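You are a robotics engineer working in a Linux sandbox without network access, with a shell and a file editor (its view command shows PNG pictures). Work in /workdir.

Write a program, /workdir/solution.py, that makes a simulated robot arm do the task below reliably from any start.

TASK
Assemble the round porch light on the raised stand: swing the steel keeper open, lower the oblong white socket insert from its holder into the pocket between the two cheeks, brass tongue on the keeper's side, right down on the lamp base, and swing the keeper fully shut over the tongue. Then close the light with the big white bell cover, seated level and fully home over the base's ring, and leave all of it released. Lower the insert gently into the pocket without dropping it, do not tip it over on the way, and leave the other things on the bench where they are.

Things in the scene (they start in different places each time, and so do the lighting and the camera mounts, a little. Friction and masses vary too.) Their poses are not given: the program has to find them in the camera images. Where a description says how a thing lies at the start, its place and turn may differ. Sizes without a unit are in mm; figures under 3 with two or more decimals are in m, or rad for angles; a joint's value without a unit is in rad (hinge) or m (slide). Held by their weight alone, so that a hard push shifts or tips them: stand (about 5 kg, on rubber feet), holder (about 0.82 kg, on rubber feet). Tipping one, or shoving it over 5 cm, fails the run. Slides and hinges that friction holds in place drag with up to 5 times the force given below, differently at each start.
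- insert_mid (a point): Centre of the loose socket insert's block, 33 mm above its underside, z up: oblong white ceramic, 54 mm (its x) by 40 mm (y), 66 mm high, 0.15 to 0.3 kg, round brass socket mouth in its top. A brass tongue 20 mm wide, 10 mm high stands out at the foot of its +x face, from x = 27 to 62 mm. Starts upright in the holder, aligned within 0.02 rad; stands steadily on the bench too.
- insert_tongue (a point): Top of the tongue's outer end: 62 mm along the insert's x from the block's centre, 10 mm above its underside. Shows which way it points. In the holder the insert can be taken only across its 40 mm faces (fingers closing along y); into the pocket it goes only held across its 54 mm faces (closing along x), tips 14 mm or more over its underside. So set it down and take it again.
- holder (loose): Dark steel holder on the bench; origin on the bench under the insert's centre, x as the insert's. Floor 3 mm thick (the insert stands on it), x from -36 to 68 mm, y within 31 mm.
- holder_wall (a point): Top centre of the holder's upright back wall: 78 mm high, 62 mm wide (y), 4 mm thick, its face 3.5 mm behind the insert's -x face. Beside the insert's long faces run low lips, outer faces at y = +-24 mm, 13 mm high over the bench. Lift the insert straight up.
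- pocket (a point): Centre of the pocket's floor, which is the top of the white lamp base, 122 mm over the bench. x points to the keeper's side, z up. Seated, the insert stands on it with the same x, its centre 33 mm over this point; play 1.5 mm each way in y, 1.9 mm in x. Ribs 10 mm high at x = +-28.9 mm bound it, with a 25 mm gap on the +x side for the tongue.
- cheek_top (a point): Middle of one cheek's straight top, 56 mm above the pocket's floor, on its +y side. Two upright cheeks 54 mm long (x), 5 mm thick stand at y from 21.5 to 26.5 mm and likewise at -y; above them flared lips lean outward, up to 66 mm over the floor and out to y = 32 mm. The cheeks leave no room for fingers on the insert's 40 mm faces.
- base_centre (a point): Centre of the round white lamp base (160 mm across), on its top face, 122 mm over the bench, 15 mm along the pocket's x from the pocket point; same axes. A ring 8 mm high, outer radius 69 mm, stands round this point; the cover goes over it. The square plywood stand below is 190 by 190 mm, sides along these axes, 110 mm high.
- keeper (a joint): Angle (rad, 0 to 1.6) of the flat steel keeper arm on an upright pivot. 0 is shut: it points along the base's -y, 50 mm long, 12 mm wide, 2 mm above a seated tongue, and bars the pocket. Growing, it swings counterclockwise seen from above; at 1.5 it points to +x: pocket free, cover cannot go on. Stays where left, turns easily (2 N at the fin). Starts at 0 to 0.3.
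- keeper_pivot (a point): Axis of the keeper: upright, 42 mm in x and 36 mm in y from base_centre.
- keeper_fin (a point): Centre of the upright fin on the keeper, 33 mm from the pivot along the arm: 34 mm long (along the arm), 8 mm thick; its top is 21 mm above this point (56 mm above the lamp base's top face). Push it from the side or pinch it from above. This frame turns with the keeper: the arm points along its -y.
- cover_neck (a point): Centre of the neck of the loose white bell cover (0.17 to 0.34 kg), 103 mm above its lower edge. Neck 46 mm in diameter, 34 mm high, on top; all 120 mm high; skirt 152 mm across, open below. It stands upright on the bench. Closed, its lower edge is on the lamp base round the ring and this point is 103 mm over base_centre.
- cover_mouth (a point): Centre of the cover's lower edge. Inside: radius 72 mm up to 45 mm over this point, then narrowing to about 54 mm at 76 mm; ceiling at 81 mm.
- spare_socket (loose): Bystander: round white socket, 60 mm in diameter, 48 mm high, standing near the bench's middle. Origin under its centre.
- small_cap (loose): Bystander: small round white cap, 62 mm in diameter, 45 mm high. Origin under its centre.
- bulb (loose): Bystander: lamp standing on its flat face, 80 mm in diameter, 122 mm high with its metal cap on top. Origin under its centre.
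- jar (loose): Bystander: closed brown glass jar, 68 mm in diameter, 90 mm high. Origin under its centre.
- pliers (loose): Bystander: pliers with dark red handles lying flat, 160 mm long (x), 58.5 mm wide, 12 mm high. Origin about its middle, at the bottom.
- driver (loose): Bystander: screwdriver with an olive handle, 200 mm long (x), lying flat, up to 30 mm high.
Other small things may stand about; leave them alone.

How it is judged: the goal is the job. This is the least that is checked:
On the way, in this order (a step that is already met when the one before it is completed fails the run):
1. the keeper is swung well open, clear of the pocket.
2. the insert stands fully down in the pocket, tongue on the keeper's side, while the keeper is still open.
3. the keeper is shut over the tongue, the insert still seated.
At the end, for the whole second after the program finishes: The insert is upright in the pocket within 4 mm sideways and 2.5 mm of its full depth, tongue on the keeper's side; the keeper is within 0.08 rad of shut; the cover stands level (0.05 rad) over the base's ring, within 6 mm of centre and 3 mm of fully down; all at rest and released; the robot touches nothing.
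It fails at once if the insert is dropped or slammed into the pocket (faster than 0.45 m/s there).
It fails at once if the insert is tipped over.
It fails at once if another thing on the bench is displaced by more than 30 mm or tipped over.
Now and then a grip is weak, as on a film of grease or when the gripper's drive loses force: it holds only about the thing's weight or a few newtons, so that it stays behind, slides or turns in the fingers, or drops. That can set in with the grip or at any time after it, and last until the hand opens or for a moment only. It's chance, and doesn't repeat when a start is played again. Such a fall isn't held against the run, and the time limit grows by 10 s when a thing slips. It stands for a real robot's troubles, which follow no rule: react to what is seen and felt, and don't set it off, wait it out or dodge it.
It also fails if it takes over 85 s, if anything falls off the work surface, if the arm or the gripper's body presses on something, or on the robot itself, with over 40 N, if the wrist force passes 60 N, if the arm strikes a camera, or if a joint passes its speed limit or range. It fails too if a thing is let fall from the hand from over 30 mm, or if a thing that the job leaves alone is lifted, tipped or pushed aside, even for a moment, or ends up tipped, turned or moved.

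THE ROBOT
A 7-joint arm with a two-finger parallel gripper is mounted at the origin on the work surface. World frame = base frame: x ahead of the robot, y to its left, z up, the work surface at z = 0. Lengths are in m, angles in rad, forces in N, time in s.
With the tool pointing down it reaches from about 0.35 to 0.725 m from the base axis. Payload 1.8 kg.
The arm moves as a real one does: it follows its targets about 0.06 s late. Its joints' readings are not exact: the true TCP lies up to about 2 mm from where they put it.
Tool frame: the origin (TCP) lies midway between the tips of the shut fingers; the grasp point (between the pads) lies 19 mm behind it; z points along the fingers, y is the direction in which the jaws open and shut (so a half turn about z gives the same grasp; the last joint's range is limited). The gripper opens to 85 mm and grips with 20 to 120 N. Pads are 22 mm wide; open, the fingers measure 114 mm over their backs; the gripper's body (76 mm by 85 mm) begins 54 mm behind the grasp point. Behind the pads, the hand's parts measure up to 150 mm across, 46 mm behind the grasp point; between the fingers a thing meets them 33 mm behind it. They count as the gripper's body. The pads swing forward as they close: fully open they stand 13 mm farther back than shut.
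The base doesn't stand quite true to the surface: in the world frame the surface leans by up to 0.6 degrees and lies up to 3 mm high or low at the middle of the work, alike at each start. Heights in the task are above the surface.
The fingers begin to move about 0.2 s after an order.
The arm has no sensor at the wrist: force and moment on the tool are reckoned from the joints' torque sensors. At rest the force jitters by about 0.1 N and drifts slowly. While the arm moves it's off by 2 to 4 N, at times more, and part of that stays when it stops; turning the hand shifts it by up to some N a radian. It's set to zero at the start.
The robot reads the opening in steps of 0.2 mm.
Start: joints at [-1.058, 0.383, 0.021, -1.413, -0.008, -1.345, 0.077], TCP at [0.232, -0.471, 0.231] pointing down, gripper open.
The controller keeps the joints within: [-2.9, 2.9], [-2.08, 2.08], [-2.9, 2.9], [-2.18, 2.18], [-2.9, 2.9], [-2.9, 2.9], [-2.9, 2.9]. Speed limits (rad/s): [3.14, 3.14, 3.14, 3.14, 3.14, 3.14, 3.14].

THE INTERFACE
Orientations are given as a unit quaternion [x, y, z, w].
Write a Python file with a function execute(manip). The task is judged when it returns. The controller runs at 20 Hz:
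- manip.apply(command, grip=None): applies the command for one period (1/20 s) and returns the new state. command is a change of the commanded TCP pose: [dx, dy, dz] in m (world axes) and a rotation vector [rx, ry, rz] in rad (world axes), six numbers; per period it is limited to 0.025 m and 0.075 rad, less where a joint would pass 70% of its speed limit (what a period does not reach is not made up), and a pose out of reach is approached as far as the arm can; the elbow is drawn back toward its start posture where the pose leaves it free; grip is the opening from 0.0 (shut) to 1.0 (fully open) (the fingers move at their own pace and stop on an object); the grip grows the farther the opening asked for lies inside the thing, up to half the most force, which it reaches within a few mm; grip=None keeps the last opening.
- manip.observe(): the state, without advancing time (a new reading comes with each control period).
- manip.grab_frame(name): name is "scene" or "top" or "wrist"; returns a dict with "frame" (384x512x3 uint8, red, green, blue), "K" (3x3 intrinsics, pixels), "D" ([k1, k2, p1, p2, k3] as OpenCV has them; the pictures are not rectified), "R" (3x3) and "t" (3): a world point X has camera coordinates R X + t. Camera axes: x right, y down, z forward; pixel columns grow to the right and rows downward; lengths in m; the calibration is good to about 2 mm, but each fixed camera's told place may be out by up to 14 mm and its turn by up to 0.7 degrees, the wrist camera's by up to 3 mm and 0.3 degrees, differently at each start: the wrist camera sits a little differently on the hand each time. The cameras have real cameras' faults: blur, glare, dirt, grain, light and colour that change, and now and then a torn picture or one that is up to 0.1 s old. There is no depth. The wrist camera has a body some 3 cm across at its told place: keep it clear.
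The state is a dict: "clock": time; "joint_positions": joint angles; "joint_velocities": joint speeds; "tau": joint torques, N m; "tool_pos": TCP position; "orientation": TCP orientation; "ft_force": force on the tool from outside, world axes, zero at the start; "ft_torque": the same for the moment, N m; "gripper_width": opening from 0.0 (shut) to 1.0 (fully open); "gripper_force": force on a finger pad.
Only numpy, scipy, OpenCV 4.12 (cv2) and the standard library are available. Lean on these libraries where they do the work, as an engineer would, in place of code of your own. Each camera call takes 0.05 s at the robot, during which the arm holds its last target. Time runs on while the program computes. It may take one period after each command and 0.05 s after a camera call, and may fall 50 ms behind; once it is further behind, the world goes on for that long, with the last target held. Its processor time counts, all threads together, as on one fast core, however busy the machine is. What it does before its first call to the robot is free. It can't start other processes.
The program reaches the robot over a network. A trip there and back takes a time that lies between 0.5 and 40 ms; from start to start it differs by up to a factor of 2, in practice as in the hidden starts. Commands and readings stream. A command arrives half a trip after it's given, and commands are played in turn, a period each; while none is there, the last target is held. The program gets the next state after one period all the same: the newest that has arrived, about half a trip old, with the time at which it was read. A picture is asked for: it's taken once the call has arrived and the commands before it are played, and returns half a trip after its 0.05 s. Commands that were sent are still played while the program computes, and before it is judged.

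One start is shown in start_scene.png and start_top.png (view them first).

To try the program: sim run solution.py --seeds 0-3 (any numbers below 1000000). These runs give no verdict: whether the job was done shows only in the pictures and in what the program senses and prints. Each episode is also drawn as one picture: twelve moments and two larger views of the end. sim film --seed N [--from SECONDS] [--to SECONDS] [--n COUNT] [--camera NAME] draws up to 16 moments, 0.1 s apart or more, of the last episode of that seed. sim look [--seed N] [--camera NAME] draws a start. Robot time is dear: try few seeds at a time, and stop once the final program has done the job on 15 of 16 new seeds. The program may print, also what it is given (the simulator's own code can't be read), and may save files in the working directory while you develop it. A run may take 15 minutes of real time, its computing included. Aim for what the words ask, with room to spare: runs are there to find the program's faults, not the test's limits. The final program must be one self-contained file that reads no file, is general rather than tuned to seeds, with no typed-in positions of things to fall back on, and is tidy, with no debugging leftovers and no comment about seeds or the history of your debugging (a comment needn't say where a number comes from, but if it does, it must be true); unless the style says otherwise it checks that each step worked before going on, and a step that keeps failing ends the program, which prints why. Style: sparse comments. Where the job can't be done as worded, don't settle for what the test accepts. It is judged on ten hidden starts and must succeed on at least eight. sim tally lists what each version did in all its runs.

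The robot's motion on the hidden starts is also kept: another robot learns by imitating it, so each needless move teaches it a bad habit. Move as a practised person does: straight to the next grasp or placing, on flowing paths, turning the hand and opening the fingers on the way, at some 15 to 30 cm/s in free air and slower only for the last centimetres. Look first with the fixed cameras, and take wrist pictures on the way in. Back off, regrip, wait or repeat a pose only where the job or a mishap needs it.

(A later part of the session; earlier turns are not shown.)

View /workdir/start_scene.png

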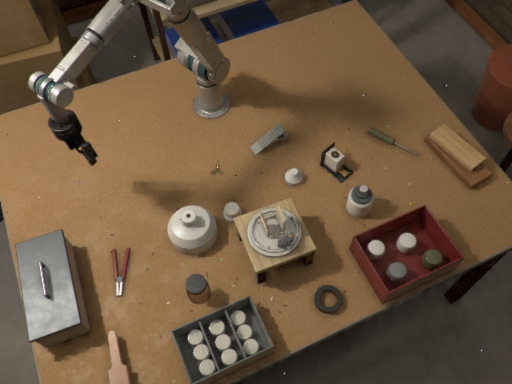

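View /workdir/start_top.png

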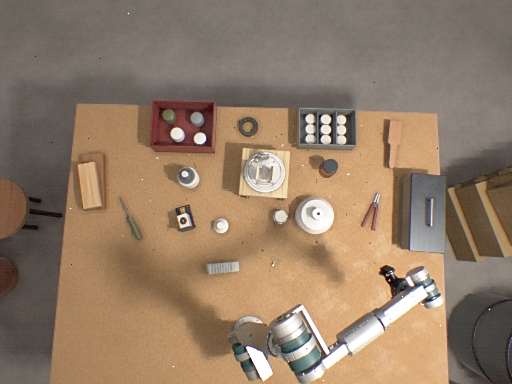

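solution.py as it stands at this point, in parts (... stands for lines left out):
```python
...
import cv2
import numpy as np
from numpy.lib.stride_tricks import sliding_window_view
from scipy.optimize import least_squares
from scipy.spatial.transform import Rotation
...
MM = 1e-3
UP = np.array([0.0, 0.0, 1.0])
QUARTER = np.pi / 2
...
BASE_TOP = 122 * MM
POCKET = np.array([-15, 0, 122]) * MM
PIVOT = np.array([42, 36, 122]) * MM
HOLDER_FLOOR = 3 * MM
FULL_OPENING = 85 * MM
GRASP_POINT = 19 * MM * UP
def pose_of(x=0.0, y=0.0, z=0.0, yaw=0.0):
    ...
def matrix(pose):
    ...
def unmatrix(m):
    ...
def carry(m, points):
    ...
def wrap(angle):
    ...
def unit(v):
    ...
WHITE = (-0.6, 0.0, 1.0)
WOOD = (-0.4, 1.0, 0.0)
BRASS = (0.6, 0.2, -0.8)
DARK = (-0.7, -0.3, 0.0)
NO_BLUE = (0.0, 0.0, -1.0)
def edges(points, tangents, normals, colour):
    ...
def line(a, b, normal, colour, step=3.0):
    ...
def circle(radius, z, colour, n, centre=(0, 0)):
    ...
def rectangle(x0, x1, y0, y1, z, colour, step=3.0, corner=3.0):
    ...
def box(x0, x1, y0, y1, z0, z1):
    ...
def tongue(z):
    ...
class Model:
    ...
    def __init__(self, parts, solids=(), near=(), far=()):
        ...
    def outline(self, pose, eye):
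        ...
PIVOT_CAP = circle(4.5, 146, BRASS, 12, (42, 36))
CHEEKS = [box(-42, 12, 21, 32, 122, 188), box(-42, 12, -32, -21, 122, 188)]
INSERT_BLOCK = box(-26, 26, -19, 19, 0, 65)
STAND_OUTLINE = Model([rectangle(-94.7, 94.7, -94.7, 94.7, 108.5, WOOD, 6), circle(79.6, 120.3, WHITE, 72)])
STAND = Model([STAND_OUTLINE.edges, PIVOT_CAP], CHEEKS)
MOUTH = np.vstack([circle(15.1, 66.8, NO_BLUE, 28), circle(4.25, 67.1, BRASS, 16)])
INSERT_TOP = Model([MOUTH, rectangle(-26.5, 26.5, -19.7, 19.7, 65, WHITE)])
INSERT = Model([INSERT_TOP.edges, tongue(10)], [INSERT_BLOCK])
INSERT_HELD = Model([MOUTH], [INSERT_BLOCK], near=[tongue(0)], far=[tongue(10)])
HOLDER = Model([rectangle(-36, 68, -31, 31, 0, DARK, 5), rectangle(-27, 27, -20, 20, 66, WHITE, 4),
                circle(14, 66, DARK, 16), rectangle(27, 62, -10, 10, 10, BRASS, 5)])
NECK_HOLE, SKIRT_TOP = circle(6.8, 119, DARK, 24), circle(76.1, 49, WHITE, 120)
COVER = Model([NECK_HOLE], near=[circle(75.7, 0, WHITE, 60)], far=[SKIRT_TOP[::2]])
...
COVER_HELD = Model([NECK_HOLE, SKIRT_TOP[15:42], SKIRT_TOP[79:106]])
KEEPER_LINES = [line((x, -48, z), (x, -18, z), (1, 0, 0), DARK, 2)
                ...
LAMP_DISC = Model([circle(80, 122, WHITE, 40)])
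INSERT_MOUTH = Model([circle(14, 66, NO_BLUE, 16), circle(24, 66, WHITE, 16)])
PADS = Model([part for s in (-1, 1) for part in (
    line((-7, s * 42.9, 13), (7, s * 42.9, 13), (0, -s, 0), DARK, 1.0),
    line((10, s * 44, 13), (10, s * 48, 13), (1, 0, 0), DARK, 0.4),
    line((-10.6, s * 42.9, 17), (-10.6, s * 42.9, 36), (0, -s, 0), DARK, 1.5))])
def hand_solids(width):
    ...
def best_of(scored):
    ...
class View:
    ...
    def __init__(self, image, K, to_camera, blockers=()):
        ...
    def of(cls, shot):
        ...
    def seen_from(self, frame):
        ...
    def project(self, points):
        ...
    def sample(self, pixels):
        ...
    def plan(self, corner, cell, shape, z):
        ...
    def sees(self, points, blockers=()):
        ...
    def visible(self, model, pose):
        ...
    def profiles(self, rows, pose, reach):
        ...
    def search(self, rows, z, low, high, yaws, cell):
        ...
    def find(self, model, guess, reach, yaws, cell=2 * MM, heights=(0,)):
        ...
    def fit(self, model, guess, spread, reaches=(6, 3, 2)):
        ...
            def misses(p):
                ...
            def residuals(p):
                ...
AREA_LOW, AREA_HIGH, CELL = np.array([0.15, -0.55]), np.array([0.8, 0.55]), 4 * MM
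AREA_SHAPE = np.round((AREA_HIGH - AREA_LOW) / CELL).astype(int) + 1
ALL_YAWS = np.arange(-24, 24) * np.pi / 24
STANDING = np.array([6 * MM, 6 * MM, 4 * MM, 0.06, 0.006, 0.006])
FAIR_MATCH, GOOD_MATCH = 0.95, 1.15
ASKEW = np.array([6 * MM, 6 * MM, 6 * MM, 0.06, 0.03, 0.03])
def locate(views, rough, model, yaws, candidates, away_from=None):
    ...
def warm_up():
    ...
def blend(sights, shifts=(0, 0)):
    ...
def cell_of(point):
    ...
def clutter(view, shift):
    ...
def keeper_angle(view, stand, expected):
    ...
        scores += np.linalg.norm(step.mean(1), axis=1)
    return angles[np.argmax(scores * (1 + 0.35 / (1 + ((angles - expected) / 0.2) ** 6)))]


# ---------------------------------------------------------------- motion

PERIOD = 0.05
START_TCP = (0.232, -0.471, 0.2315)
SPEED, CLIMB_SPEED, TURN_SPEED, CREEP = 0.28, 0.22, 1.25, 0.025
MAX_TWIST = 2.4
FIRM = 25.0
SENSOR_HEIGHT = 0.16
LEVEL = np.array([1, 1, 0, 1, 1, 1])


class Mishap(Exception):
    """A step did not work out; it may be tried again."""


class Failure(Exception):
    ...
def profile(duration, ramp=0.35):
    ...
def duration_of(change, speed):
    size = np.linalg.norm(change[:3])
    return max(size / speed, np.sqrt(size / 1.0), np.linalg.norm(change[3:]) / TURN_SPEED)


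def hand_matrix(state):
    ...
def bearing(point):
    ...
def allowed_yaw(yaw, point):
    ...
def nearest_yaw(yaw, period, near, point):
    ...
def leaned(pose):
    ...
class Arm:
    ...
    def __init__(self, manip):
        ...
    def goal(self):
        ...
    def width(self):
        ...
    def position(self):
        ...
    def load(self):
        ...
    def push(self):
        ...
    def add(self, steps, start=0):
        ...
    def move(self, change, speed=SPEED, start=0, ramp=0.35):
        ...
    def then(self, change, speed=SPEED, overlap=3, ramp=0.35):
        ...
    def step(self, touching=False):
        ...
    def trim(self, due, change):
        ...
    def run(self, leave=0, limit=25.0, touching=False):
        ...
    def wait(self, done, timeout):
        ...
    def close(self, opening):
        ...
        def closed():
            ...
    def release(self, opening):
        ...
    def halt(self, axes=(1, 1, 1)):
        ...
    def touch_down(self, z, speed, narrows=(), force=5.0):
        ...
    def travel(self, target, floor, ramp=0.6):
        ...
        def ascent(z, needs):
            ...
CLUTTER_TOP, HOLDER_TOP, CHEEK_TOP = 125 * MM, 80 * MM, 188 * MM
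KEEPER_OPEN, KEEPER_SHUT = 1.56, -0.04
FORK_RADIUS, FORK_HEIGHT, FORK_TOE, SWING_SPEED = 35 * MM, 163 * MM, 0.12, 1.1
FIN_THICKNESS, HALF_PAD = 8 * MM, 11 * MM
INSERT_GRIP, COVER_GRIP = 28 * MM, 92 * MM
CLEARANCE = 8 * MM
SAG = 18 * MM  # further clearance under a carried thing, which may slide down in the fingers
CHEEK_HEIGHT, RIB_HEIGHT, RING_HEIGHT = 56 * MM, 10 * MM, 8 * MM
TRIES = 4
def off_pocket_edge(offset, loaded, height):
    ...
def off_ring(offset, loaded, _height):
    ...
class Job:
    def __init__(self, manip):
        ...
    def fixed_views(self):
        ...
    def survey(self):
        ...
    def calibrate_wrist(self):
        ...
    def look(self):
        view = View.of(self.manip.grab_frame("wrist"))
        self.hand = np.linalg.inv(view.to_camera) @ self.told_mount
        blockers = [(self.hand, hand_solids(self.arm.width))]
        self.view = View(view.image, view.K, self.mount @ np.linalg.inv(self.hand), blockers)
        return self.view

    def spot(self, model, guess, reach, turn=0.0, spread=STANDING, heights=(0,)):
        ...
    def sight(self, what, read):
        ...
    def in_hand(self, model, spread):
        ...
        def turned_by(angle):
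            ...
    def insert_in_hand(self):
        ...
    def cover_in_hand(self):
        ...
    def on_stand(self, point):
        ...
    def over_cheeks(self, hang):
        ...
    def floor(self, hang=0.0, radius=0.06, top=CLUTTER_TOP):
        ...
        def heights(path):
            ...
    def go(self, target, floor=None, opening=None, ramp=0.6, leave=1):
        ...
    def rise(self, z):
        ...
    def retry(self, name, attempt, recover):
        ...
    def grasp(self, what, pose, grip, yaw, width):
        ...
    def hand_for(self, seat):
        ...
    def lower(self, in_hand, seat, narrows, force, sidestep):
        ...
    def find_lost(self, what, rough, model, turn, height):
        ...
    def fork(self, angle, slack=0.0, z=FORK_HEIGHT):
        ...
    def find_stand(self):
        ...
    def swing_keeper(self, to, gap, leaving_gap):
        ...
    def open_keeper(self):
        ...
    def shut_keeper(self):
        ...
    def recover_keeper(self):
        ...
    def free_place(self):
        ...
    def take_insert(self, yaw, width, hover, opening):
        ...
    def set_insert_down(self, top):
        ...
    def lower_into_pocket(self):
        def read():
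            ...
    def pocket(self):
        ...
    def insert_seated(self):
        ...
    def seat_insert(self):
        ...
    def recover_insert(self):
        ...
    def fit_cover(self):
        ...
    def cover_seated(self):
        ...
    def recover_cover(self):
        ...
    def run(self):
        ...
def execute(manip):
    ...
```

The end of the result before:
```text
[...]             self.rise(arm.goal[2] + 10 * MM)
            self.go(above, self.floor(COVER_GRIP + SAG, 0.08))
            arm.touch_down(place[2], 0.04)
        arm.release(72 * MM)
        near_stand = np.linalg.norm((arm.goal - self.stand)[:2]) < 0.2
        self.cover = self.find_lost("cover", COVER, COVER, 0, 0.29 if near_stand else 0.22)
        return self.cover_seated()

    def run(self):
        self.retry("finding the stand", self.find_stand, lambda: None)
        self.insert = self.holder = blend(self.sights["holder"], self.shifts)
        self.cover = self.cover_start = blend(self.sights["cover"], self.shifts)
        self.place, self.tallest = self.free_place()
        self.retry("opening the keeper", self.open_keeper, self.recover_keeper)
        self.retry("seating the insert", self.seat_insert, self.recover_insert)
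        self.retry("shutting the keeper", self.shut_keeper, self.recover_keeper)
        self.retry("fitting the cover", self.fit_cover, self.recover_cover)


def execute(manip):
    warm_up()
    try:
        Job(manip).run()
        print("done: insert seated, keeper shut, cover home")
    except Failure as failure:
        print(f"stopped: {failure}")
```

```bash
cd /workdir && python3 - <<'E'
s=open('dev.py').read()
def R(a,b):
    global s
    assert s.count(a)==1,(s.count(a),a); s=s.replace(a,b)
R("        return self.view\n\n    def spot","\n    def spot")
R("START_TCP = (0.232, -0.471, 0.2315)\n","START_TCP = (0.232, -0.471, 0.2315)  # the commanded position at the start; commands are changes of it\n")
R("np.sqrt(size / 1.0)","np.sqrt(size / ACCELERATION)")
R("MAX_TWIST = 2.4\nFIRM = 25.0\nSENSOR_HEIGHT = 0.16\n","ACCELERATION = 1.0\nMAX_TWIST = 2.4\nFIRM = 25.0\nSENSOR_HEIGHT = 0.16  # the point over the TCP about which the moment is reckoned\n")
open('dev.py','w').write(s)
E
grep -v '#DBG$' dev.py > solution.py; grep -n "DBG\|NOTE" solution.py; python3 - <<'E'
import ast,re
s=open('/workdir/solution.py').read()
names=set(re.findall(r'\b[A-Z][A-Z_]{2,}\b',s))|set(re.findall(r'def (\w+)',s))
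print([n for n in names if len(re.findall(r'\b'+n+r'\b',s))<2], len(s.splitlines()))
E
sim run solution.py --seeds 100-103 | tee -a runs.txt
```

```text
['WARP_INVERSE_MAP', 'TCP', 'MORPH_OPEN', 'execute'] 986
seed 100: ran (35.96 s, 0.63 s of it while the program computed)
  peaks (forces smoothed over 0.04 s; joint_speed as a share of its limit): {'wrist_N': 11.82, 'joint_speed': 0.48}
  printed:
    done: insert seated, keeper shut, cover home
seed 101: ran (34.62 s, 0.38 s of it while the program computed)
  peaks (forces smoothed over 0.04 s; joint_speed as a share of its limit): {'wrist_N': 10.98, 'joint_speed': 0.42}
  printed:
    done: insert seated, keeper shut, cover home
seed 102: ran (34.99 s, 0.27 s of it while the program computed)
  peaks (forces smoothed over 0.04 s; joint_speed as a share of its limit): {'wrist_N': 14.58, 'joint_speed': 0.55}
  printed:
    done: insert seated, keeper shut, cover home
seed 103: ran (43.99 s, 0.23 s of it while the program computed)
  peaks (forces smoothed over 0.04 s; joint_speed as a share of its limit): {'wrist_N': 16.33, 'joint_speed': 0.41}
  printed:
    seating the insert: it slipped out of the fingers
    seating the insert: it slipped out of the fingers
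    it caught on the way down
    done: insert seated, keeper shut, cover home
seed 100 drawn, picture: /workdir/pics/film_40_100.png
seed 101 drawn, picture: /workdir/pics/film_40_101.png
seed 102 drawn, picture: /workdir/pics/film_40_102.png
seed 103 drawn, picture: /workdir/pics/film_40_103.png
4 run
```

View /workdir/pics/film_40_103.png

```bash
cd /workdir && sim film --seed 103 --from 9 --to 25 --n 16 --camera wrist
```

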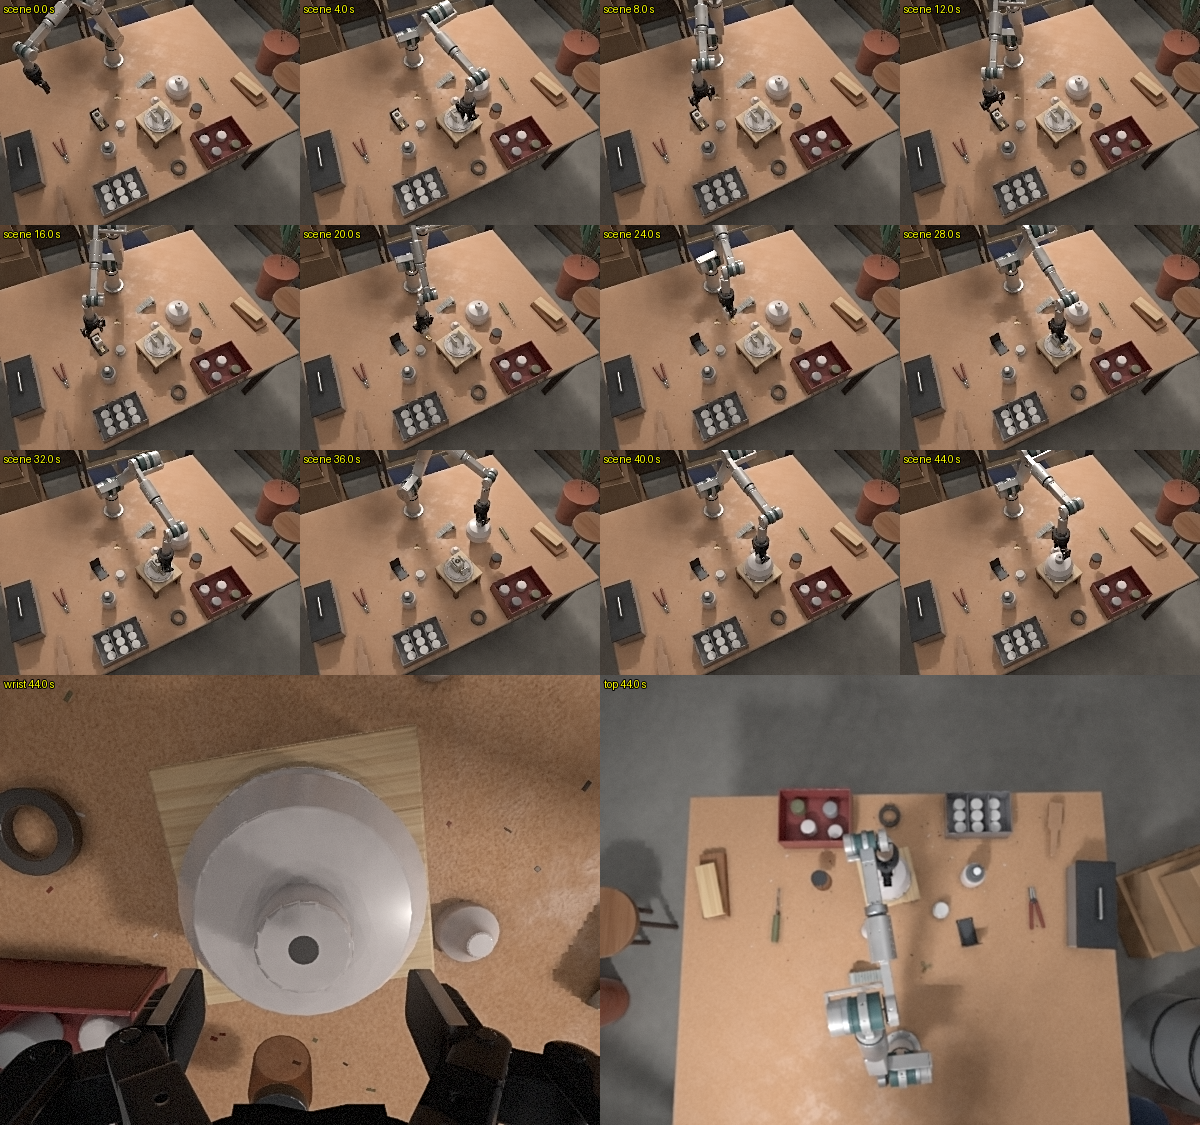

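```text
picture: /workdir/pics/part_2_103.png
```

View /workdir/pics/part_2_103.png

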